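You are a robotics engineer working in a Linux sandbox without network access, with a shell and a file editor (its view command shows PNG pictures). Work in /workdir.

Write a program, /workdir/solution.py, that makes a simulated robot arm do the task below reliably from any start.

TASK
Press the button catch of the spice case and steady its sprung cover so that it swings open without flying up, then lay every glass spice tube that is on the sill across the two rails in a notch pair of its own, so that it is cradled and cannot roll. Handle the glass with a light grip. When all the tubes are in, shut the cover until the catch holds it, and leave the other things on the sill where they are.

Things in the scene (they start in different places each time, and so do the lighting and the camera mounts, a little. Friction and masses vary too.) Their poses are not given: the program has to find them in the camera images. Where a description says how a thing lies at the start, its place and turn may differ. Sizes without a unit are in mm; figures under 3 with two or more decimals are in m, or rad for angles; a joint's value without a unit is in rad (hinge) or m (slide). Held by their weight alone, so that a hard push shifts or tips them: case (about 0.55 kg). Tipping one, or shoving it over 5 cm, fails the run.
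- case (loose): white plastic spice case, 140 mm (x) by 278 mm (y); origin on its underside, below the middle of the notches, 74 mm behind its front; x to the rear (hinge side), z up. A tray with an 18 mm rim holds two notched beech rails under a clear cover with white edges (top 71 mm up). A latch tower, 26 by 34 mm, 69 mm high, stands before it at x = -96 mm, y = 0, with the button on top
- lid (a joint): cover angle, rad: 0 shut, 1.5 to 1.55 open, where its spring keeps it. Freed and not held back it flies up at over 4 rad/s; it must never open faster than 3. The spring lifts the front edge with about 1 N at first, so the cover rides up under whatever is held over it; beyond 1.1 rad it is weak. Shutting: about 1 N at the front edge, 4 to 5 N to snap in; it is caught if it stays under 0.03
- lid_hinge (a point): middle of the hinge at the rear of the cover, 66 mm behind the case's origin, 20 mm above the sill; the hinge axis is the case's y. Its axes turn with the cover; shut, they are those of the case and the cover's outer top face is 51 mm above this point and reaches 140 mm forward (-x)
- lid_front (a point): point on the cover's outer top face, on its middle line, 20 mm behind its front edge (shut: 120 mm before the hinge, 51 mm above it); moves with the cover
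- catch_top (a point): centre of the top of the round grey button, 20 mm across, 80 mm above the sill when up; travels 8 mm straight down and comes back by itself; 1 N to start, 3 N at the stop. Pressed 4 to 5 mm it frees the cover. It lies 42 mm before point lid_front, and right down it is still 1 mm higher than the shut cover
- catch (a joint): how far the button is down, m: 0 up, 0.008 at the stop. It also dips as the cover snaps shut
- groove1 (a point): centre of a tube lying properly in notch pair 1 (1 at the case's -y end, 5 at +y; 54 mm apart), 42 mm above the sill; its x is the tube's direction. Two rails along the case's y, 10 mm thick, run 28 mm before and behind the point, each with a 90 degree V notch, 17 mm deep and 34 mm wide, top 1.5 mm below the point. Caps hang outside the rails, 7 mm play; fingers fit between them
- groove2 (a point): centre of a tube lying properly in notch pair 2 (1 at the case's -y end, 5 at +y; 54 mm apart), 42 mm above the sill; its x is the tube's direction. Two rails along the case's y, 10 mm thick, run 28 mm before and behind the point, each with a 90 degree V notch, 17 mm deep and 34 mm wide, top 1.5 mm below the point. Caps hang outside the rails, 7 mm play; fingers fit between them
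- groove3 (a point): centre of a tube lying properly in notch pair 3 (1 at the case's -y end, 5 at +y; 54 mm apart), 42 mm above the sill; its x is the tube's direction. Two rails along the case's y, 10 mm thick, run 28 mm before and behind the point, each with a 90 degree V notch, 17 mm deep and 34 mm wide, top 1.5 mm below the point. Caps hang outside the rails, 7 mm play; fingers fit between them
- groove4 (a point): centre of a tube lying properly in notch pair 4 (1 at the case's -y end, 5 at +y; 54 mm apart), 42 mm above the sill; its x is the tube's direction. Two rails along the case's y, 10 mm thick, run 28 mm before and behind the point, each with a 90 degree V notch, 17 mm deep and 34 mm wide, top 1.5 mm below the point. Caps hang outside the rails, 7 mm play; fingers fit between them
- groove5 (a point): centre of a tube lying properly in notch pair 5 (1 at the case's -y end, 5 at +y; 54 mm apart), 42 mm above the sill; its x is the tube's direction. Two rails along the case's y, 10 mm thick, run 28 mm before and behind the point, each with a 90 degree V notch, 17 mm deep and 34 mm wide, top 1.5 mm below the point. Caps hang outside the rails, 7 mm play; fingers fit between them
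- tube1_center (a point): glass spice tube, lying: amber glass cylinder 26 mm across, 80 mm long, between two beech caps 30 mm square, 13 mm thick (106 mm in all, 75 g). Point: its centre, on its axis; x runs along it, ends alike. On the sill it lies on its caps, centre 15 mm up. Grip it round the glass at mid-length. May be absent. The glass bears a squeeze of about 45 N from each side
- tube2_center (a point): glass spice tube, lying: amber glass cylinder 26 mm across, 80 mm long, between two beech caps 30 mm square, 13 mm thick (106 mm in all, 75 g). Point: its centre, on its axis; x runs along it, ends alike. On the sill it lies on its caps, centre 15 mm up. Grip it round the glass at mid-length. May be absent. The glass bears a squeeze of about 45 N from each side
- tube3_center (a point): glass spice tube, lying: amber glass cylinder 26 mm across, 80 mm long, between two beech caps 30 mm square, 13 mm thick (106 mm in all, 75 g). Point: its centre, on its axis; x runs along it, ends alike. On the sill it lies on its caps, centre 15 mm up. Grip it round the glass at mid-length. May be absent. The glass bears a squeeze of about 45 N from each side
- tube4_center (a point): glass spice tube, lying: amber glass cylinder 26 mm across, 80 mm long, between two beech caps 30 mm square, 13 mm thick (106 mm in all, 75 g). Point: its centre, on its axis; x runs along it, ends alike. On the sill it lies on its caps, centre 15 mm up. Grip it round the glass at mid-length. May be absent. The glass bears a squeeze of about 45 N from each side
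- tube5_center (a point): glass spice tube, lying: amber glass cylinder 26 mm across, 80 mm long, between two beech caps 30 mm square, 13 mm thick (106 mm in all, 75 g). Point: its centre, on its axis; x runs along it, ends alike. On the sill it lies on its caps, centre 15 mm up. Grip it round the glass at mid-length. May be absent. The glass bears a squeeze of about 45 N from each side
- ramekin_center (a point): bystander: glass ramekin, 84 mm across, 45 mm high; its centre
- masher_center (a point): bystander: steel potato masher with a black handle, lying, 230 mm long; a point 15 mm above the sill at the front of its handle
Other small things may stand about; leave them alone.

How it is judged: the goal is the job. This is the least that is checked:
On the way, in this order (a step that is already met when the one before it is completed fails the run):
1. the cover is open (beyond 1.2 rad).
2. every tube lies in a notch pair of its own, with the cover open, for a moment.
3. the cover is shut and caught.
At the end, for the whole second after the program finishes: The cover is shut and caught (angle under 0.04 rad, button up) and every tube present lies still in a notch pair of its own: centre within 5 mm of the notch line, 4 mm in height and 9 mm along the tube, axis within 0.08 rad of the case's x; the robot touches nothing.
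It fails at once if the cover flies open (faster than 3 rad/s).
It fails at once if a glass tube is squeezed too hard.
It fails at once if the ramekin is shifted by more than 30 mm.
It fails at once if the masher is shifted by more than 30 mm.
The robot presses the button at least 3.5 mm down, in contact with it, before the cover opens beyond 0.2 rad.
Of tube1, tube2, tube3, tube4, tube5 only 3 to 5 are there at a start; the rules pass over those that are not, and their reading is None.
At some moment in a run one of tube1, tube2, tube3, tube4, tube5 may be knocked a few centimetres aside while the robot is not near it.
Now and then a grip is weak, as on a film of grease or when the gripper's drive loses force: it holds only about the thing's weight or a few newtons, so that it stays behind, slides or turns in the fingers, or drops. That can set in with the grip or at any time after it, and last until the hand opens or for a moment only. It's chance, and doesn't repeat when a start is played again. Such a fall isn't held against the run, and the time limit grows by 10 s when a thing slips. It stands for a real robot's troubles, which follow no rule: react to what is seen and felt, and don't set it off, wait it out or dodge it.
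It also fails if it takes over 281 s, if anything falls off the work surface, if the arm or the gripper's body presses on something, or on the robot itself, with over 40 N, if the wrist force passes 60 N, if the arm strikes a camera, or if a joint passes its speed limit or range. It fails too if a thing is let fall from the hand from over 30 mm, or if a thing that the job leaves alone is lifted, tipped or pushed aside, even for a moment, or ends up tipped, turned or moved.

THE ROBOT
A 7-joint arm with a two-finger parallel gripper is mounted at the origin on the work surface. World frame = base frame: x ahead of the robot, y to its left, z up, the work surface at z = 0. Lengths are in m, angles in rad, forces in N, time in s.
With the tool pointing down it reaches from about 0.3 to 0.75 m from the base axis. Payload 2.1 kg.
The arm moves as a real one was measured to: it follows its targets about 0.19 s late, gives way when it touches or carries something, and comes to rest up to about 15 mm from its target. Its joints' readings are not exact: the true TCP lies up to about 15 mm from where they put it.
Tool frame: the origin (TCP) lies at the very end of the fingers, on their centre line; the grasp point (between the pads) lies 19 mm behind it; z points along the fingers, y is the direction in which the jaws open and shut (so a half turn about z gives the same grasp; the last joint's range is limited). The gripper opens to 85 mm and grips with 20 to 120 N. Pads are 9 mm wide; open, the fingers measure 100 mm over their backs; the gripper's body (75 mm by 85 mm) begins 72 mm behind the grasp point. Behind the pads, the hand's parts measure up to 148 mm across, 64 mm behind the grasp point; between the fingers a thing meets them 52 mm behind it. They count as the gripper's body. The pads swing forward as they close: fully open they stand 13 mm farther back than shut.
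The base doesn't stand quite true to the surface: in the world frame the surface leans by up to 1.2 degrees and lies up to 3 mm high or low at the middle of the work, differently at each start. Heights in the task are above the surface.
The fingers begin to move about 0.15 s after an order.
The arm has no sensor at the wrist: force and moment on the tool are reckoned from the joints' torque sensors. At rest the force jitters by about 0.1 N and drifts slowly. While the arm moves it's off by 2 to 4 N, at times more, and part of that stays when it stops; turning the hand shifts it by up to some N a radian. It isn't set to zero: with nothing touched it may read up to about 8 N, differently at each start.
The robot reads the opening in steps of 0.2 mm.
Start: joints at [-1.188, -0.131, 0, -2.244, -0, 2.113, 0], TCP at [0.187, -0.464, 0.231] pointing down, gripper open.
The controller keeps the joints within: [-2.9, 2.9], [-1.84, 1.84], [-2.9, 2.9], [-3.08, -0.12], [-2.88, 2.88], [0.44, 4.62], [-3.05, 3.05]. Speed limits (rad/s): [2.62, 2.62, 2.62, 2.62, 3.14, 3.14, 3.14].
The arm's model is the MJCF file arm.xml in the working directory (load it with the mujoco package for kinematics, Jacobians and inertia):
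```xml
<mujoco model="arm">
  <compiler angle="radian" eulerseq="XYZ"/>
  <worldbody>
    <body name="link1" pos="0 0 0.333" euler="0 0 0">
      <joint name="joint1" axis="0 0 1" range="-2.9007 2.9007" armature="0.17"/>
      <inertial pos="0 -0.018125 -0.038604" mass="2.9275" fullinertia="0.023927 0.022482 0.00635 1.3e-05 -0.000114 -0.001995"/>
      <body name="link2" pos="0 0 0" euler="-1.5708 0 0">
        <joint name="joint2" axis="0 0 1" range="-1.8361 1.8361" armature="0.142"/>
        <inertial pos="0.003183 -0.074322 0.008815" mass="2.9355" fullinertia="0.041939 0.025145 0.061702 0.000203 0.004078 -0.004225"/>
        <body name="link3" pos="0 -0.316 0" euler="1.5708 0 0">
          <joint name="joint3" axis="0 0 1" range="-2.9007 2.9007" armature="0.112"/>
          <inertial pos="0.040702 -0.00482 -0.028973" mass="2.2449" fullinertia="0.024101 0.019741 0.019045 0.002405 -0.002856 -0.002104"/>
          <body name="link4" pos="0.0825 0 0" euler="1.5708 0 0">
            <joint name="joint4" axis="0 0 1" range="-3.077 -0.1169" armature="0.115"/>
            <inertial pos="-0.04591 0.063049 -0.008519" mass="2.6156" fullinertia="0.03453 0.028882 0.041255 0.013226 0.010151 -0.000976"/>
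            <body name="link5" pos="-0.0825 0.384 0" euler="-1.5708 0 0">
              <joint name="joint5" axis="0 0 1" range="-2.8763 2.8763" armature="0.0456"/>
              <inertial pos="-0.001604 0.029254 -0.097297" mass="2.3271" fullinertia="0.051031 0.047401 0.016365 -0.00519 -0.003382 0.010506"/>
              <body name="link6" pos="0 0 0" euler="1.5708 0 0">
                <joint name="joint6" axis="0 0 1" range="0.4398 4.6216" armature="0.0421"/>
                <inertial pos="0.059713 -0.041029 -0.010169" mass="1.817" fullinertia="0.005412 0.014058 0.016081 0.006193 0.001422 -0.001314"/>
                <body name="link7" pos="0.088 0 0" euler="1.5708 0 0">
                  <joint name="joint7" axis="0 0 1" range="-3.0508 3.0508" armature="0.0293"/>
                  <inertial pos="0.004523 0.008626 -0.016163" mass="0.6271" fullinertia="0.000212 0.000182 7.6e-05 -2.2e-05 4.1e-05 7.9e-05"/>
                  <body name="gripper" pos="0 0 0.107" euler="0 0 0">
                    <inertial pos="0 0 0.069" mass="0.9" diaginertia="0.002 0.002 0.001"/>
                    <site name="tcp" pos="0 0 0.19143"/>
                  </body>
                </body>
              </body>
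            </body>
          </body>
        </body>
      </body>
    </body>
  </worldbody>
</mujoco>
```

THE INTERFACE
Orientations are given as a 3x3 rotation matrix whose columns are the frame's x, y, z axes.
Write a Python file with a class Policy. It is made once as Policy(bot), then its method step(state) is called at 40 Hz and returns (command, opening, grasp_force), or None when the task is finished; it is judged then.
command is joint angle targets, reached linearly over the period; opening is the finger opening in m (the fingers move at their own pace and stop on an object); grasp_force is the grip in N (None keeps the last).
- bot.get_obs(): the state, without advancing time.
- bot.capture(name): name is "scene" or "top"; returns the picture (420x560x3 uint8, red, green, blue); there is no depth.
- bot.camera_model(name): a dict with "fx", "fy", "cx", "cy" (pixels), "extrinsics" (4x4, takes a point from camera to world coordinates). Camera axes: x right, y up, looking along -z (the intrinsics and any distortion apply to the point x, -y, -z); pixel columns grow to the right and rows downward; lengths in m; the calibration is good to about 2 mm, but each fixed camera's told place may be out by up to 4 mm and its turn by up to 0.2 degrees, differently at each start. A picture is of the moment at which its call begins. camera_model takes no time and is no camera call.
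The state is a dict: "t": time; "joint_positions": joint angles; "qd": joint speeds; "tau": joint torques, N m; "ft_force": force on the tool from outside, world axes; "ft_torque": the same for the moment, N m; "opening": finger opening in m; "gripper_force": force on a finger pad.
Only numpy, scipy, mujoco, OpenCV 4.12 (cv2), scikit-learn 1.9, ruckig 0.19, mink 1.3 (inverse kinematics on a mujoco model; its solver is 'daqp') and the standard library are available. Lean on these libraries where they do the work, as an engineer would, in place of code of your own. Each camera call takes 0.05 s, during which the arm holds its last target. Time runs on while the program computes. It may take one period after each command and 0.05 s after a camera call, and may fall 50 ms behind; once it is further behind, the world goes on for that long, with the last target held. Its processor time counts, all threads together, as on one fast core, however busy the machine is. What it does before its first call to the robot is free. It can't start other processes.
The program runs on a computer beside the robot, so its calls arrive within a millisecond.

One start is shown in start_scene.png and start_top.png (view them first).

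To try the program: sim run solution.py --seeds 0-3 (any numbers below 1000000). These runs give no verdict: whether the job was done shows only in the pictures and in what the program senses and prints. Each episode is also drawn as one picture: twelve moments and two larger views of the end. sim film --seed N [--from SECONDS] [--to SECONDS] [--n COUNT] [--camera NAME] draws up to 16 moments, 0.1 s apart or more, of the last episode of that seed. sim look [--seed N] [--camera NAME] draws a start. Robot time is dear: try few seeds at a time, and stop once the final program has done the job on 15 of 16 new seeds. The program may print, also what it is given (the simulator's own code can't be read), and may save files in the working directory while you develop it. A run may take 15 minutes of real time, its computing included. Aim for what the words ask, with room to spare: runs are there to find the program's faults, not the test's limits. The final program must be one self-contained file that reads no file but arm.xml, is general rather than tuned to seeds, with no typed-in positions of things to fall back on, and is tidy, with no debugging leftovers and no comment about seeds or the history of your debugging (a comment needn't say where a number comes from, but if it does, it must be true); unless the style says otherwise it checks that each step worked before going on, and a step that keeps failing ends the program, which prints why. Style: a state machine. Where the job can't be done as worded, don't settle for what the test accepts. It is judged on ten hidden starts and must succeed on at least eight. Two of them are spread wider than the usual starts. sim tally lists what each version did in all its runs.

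View /workdir/start_scene.png

View /workdir/start_top.png

```bash
cd /workdir; ls -la; sim --help; nproc; python -V
```

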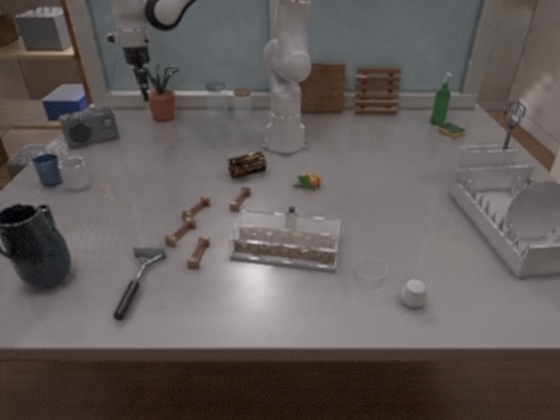

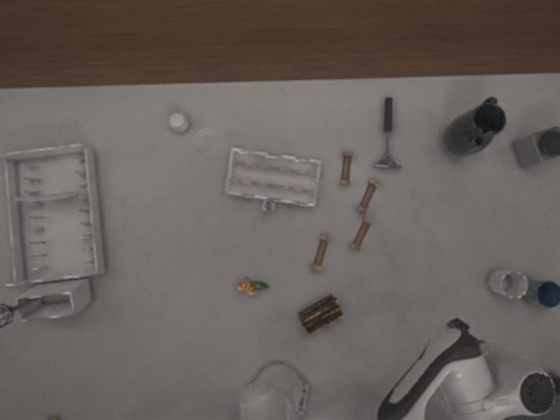

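```text
total 564
drwxr-xr-x  3 agent agent   4096 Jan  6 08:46 .
drwxr-xr-x 23 root  root    4096 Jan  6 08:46 ..
-rw-r--r--  1 agent agent   2519 Jan  1  1970 arm.xml
drwxr-xr-x  2 agent agent   4096 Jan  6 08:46 pics
-rw-r--r--  1 agent agent 288378 Jan  1  1970 start_scene.png
-rw-r--r--  1 agent agent 270035 Jan  1  1970 start_top.png
usage: sim [-h] {run,look,film,tally} ...

positional arguments:
  {run,look,film,tally}

options:
  -h, --help            show this help message and exit
4
Python 3.13.15
```

```bash
cd /workdir; ls pics; sim run --help; sim look --help; sim film --help; sim tally; pip list 2>/dev/null
```

```text
usage: sim run [-h] [--seeds SEEDS] [--film] program

positional arguments:
  program

options:
  -h, --help     show this help message and exit
  --seeds SEEDS
  --film
usage: sim look [-h] [--seed SEED] [--camera CAMERA]

options:
  -h, --help       show this help message and exit
  --seed SEED
  --camera CAMERA
usage: sim film [-h] [--seed SEED] [--from START] [--to STOP] [--n N]
                [--camera CAMERA]

options:
  -h, --help       show this help message and exit
  --seed SEED
  --from START
  --to STOP
  --n N
  --camera CAMERA
no runs yet
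```

```bash
cd /workdir; mkdir -p data; cat > cap.py <<'E'
import numpy as np, pickle, time, os
class Policy:
    def __init__(s,bot):
        s.bot=bot
    def step(s,st):
        b=s.bot
        d={n:dict(m=b.camera_model(n),im=[b.capture(n) for _ in range(6)]) for n in('top','scene')}
        d['st']=st
        k=len(os.listdir('data'))
        pickle.dump(d,open(f'data/s{k}.pkl','wb'))
        print(k,st,d['top']['m'],d['scene']['m'])
        return None
E
time sim run cap.py --seeds 0-1; ls data pics; sim look --seed 2
```

```text
seed 0: ran (1.9 s)
  peaks (forces smoothed over 0.04 s; joint_speed as a share of its limit): {'wrist_N': 0.06, 'joint_speed': 0.0}
  printed:
    1 {'t': 0.0, 'joint_positions': array([-1.18800873e+00, -1.31964572e-01,  3.66909354e-05, -2.24333585e+00,
           -1.38246686e-07,  2.11254844e+00,  2.61933611e-05]), 'qd': array([-0.00166652, -0.00103348, -0.00161175,  0.00015594,  0.00088445,
            0.00285395, -0.00037074]), 'tau': array([ -1.10723075, -27.23180805,  -1.13907813,  24.25315171,
             0.44720398,   2.75714226,   0.05821963]), 'ft_force': array([ 1.42218707,  1.27512059, -2.04279936]), 'ft_torque': array([ 0.20023293, -0.14185387,  0.05013456]), 'gripper_force': 0.0, 'opening': 0.085428} {'fx': 429.24982614508315, 'fy': 429.24982614508315, 'cx': 277.00440898935153, 'cy': 206.96590934781094, 'extrinsics': array([[-0.00592896,  0.99593471, -0.08988268,  0.4649644 ],
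           [-0.99993909, -0.00674149, -0.008739  , -0.03296772],
           [-0.00930942,  0.08982539,  0.99591402,  1.36665205],
           [ 0.        ,  0.        ,  0.        ,  1.        ]])} {'fx': 428.3104721241212, 'fy': 428.3104721241212, 'cx': 283.82278407028235, 'cy': 215.12915147629104, 'extrinsics': array([[-0.02430265, -0.57531133,  0.8175734 ,  1.5285044 ],
           [ 0.99956922, -0.02744486,  0.0104001 ,  0.00617633],
           [ 0.01645489,  0.81747395,  0.57573047,  0.74676639],
           [ 0.        ,  0.        ,  0.        ,  1.        ]])}
seed 1: ran (1.9 s)
  peaks (forces smoothed over 0.04 s; joint_speed as a share of its limit): {'wrist_N': 0.08, 'joint_speed': 0.0}
  printed:
    0 {'t': 0.0, 'joint_positions': array([-1.18799715e+00, -1.31954586e-01,  3.13510995e-06, -2.24335450e+00,
            4.41648286e-06,  2.11258821e+00, -7.04153963e-06]), 'qd': array([-1.55237325e-03,  7.72557464e-05,  1.85505781e-03,  1.85514023e-03,
            7.89007927e-04,  2.21045682e-03,  1.45684537e-03]), 'tau': array([  0.93242642, -26.66314963,   0.97252274,  22.82694346,
             0.78278715,   2.20700112,  -0.03010801]), 'ft_force': array([-0.21301157, -2.25537399, -0.55481732]), 'ft_torque': array([-0.01190499,  0.00376816, -0.03256623]), 'gripper_force': 0.0, 'opening': 0.085428} {'fx': 429.24982614508315, 'fy': 429.24982614508315, 'cx': 277.00440898935153, 'cy': 206.96590934781094, 'extrinsics': array([[-2.01966874e-02,  9.96435031e-01, -8.19104560e-02,
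             4.72449804e-01],
           [-9.99795931e-01, -2.01644925e-02,  1.22034725e-03,
            -6.41424226e-03],
           [-4.35686028e-04,  8.19183876e-02,  9.96638946e-01,
             1.38851095e+00],
           [ 0.00000000e+00,  0.00000000e+00,  0.00000000e+00,
             1.00000000e+00]])} {'fx': 428.3104721241212, 'fy': 428.3104721241212, 'cx': 283.82278407028235, 'cy': 215.12915147629104, 'extrinsics': array([[ 0.00672944, -0.54299676,  0.83970783,  1.54174617],
           [ 0.9999577 , -0.00161109, -0.0090555 , -0.00674182],
           [ 0.00626995,  0.83973325,  0.54296295,  0.69167906],
           [ 0.        ,  0.        ,  0.        ,  1.        ]])}
2 run
data:
s0.pkl
s1.pkl

pics:
picture: /workdir/pics/look_1.png

real	0m4.495s
user	0m0.008s
sys	0m0.016s
```

```bash
cd /workdir; sim tally; cat > v.py <<'E'
import pickle,numpy as np,cv2
for k in (0,1):
    d=pickle.load(open(f'data/s{k}.pkl','rb'))
    for n in('top','scene'):
        a=np.array(d[n]['im']).astype(float); print(n,a.std(0).mean())
        m=a.mean(0)
        c=m[100:330,150:430] if n=='top' else m[130:360,120:400]
        cv2.imwrite(f'pics/z{k}{n}.png',cv2.resize(np.clip(c*1.4,0,255).astype(np.uint8)[...,::-1],None,fx=4,fy=4,interpolation=cv2.INTER_CUBIC))
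E
python v.py
```

View /workdir/pics/look_1.png

View /workdir/pics/z1top.png

View /workdir/pics/z1scene.png

```text
version 1, cap.py: 2 runs, on seeds 0-1; peak wrist force 0 N, highest fall 0 mm, largest shift of a thing to be left alone 0 mm
The program as it stands hasn't run.
top 1.4140184614477418
scene 1.796040158225998
top 1.3840991010430352
scene 1.581568298132847
```

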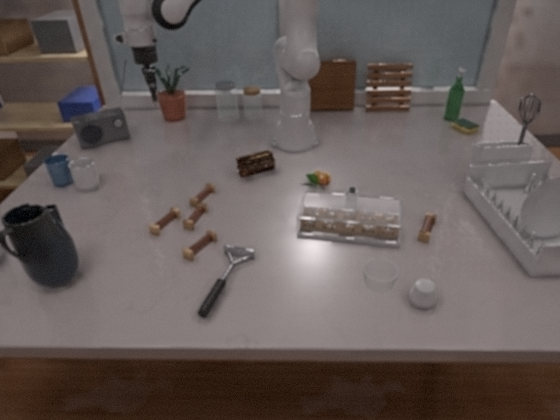

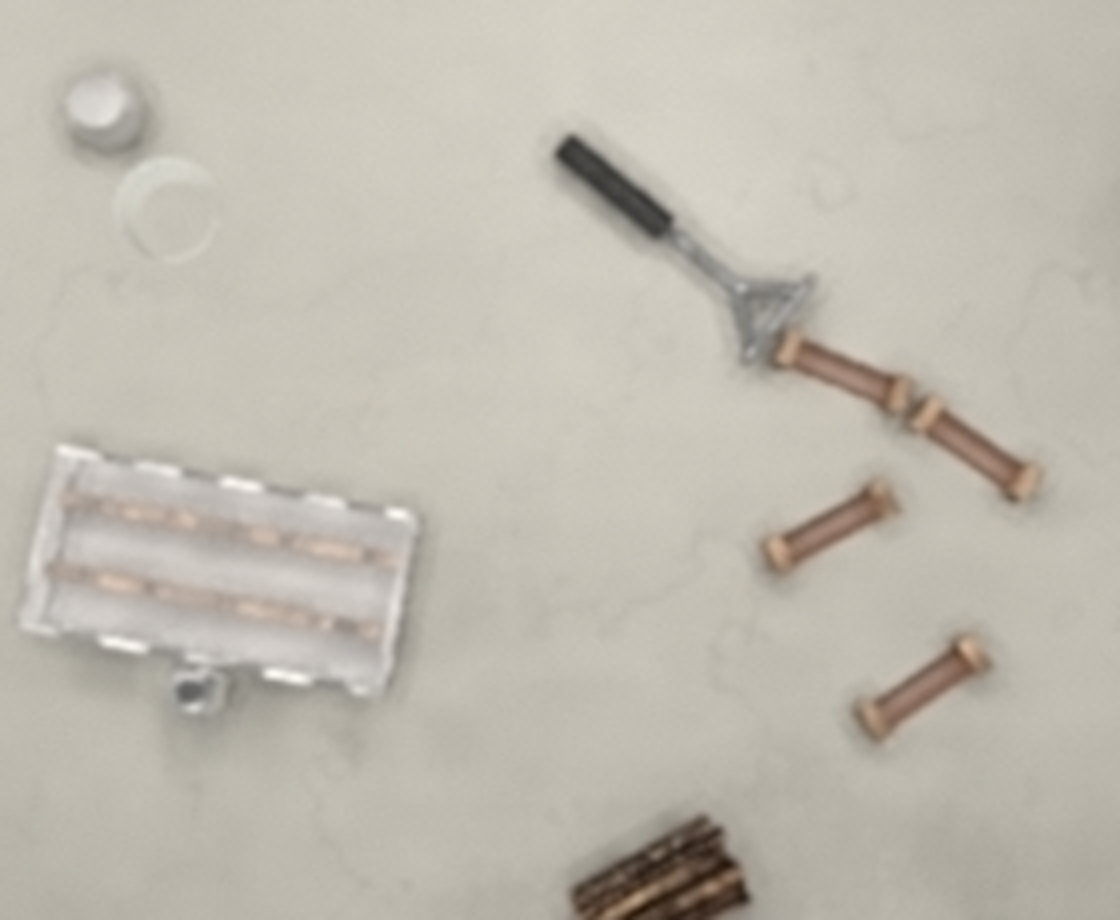

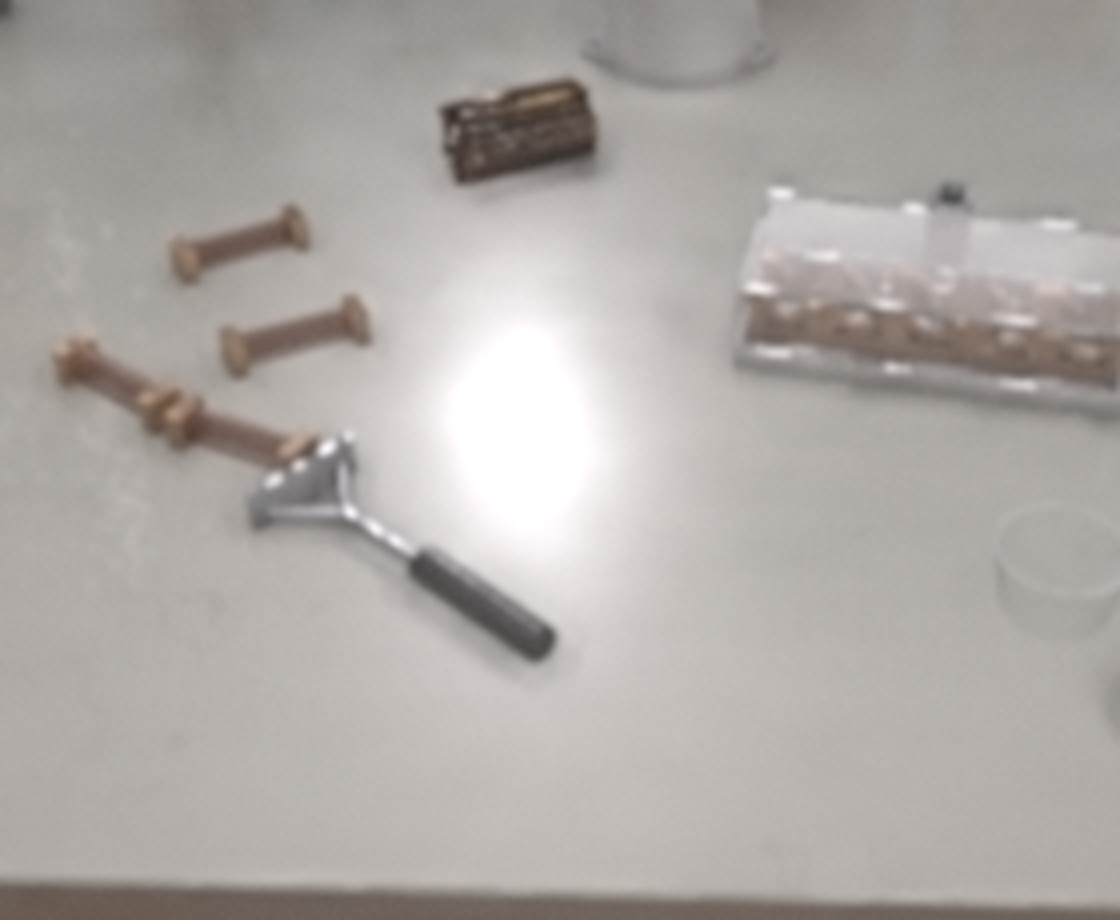

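```bash
cd /workdir; rm data/*; cat > cap.py <<'E'
import numpy as np, pickle
class Policy:
    def __init__(s,bot):
        s.bot=bot
    def step(s,st):
        b=s.bot
        d={n:dict(m=b.camera_model(n),im=[b.capture(n) for _ in range(3)]) for n in('top','scene')}
        k='%.6f'%d['top']['m']['extrinsics'][2,3]
        pickle.dump(d,open(f'data/k{k}.pkl','wb'))
        print('KEY',k)
        return None
E
sim run cap.py --seeds 0-23 > cap.log; python - <<'E'
import re,os,pickle,numpy as np,cv2
t=open('cap.log').read()
for s,k in re.findall(r'seed (\d+):.*?KEY (\S+)',t,re.S): os.rename(f'data/k{k}.pkl',f'data/s{s}.pkl')
for j in range(2):
    ims=[np.mean(pickle.load(open(f'data/s{s}.pkl','rb'))['top']['im'],0)[60:380,70:490] for s in range(12*j,12*j+12)]
    cv2.imwrite(f'pics/all{j}.png',np.clip(np.vstack([np.hstack(ims[i:i+4]) for i in (0,4,8)])*1.3,0,255)[...,::-1].astype(np.uint8))
E
tail -8 cap.log; ls pics
```

View /workdir/pics/all0.png

View /workdir/pics/all1.png

```text
  peaks (forces smoothed over 0.04 s; joint_speed as a share of its limit): {'wrist_N': 0.07, 'joint_speed': 0.0}
  printed:
    KEY 1.362269
seed 23: ran (1.6 s)
  peaks (forces smoothed over 0.04 s; joint_speed as a share of its limit): {'wrist_N': 0.05, 'joint_speed': 0.0}
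  printed:
    KEY 1.401016
24 run
all0.png
all1.png
look_1.png
z0scene.png
z0top.png
z1scene.png
z1top.png
```

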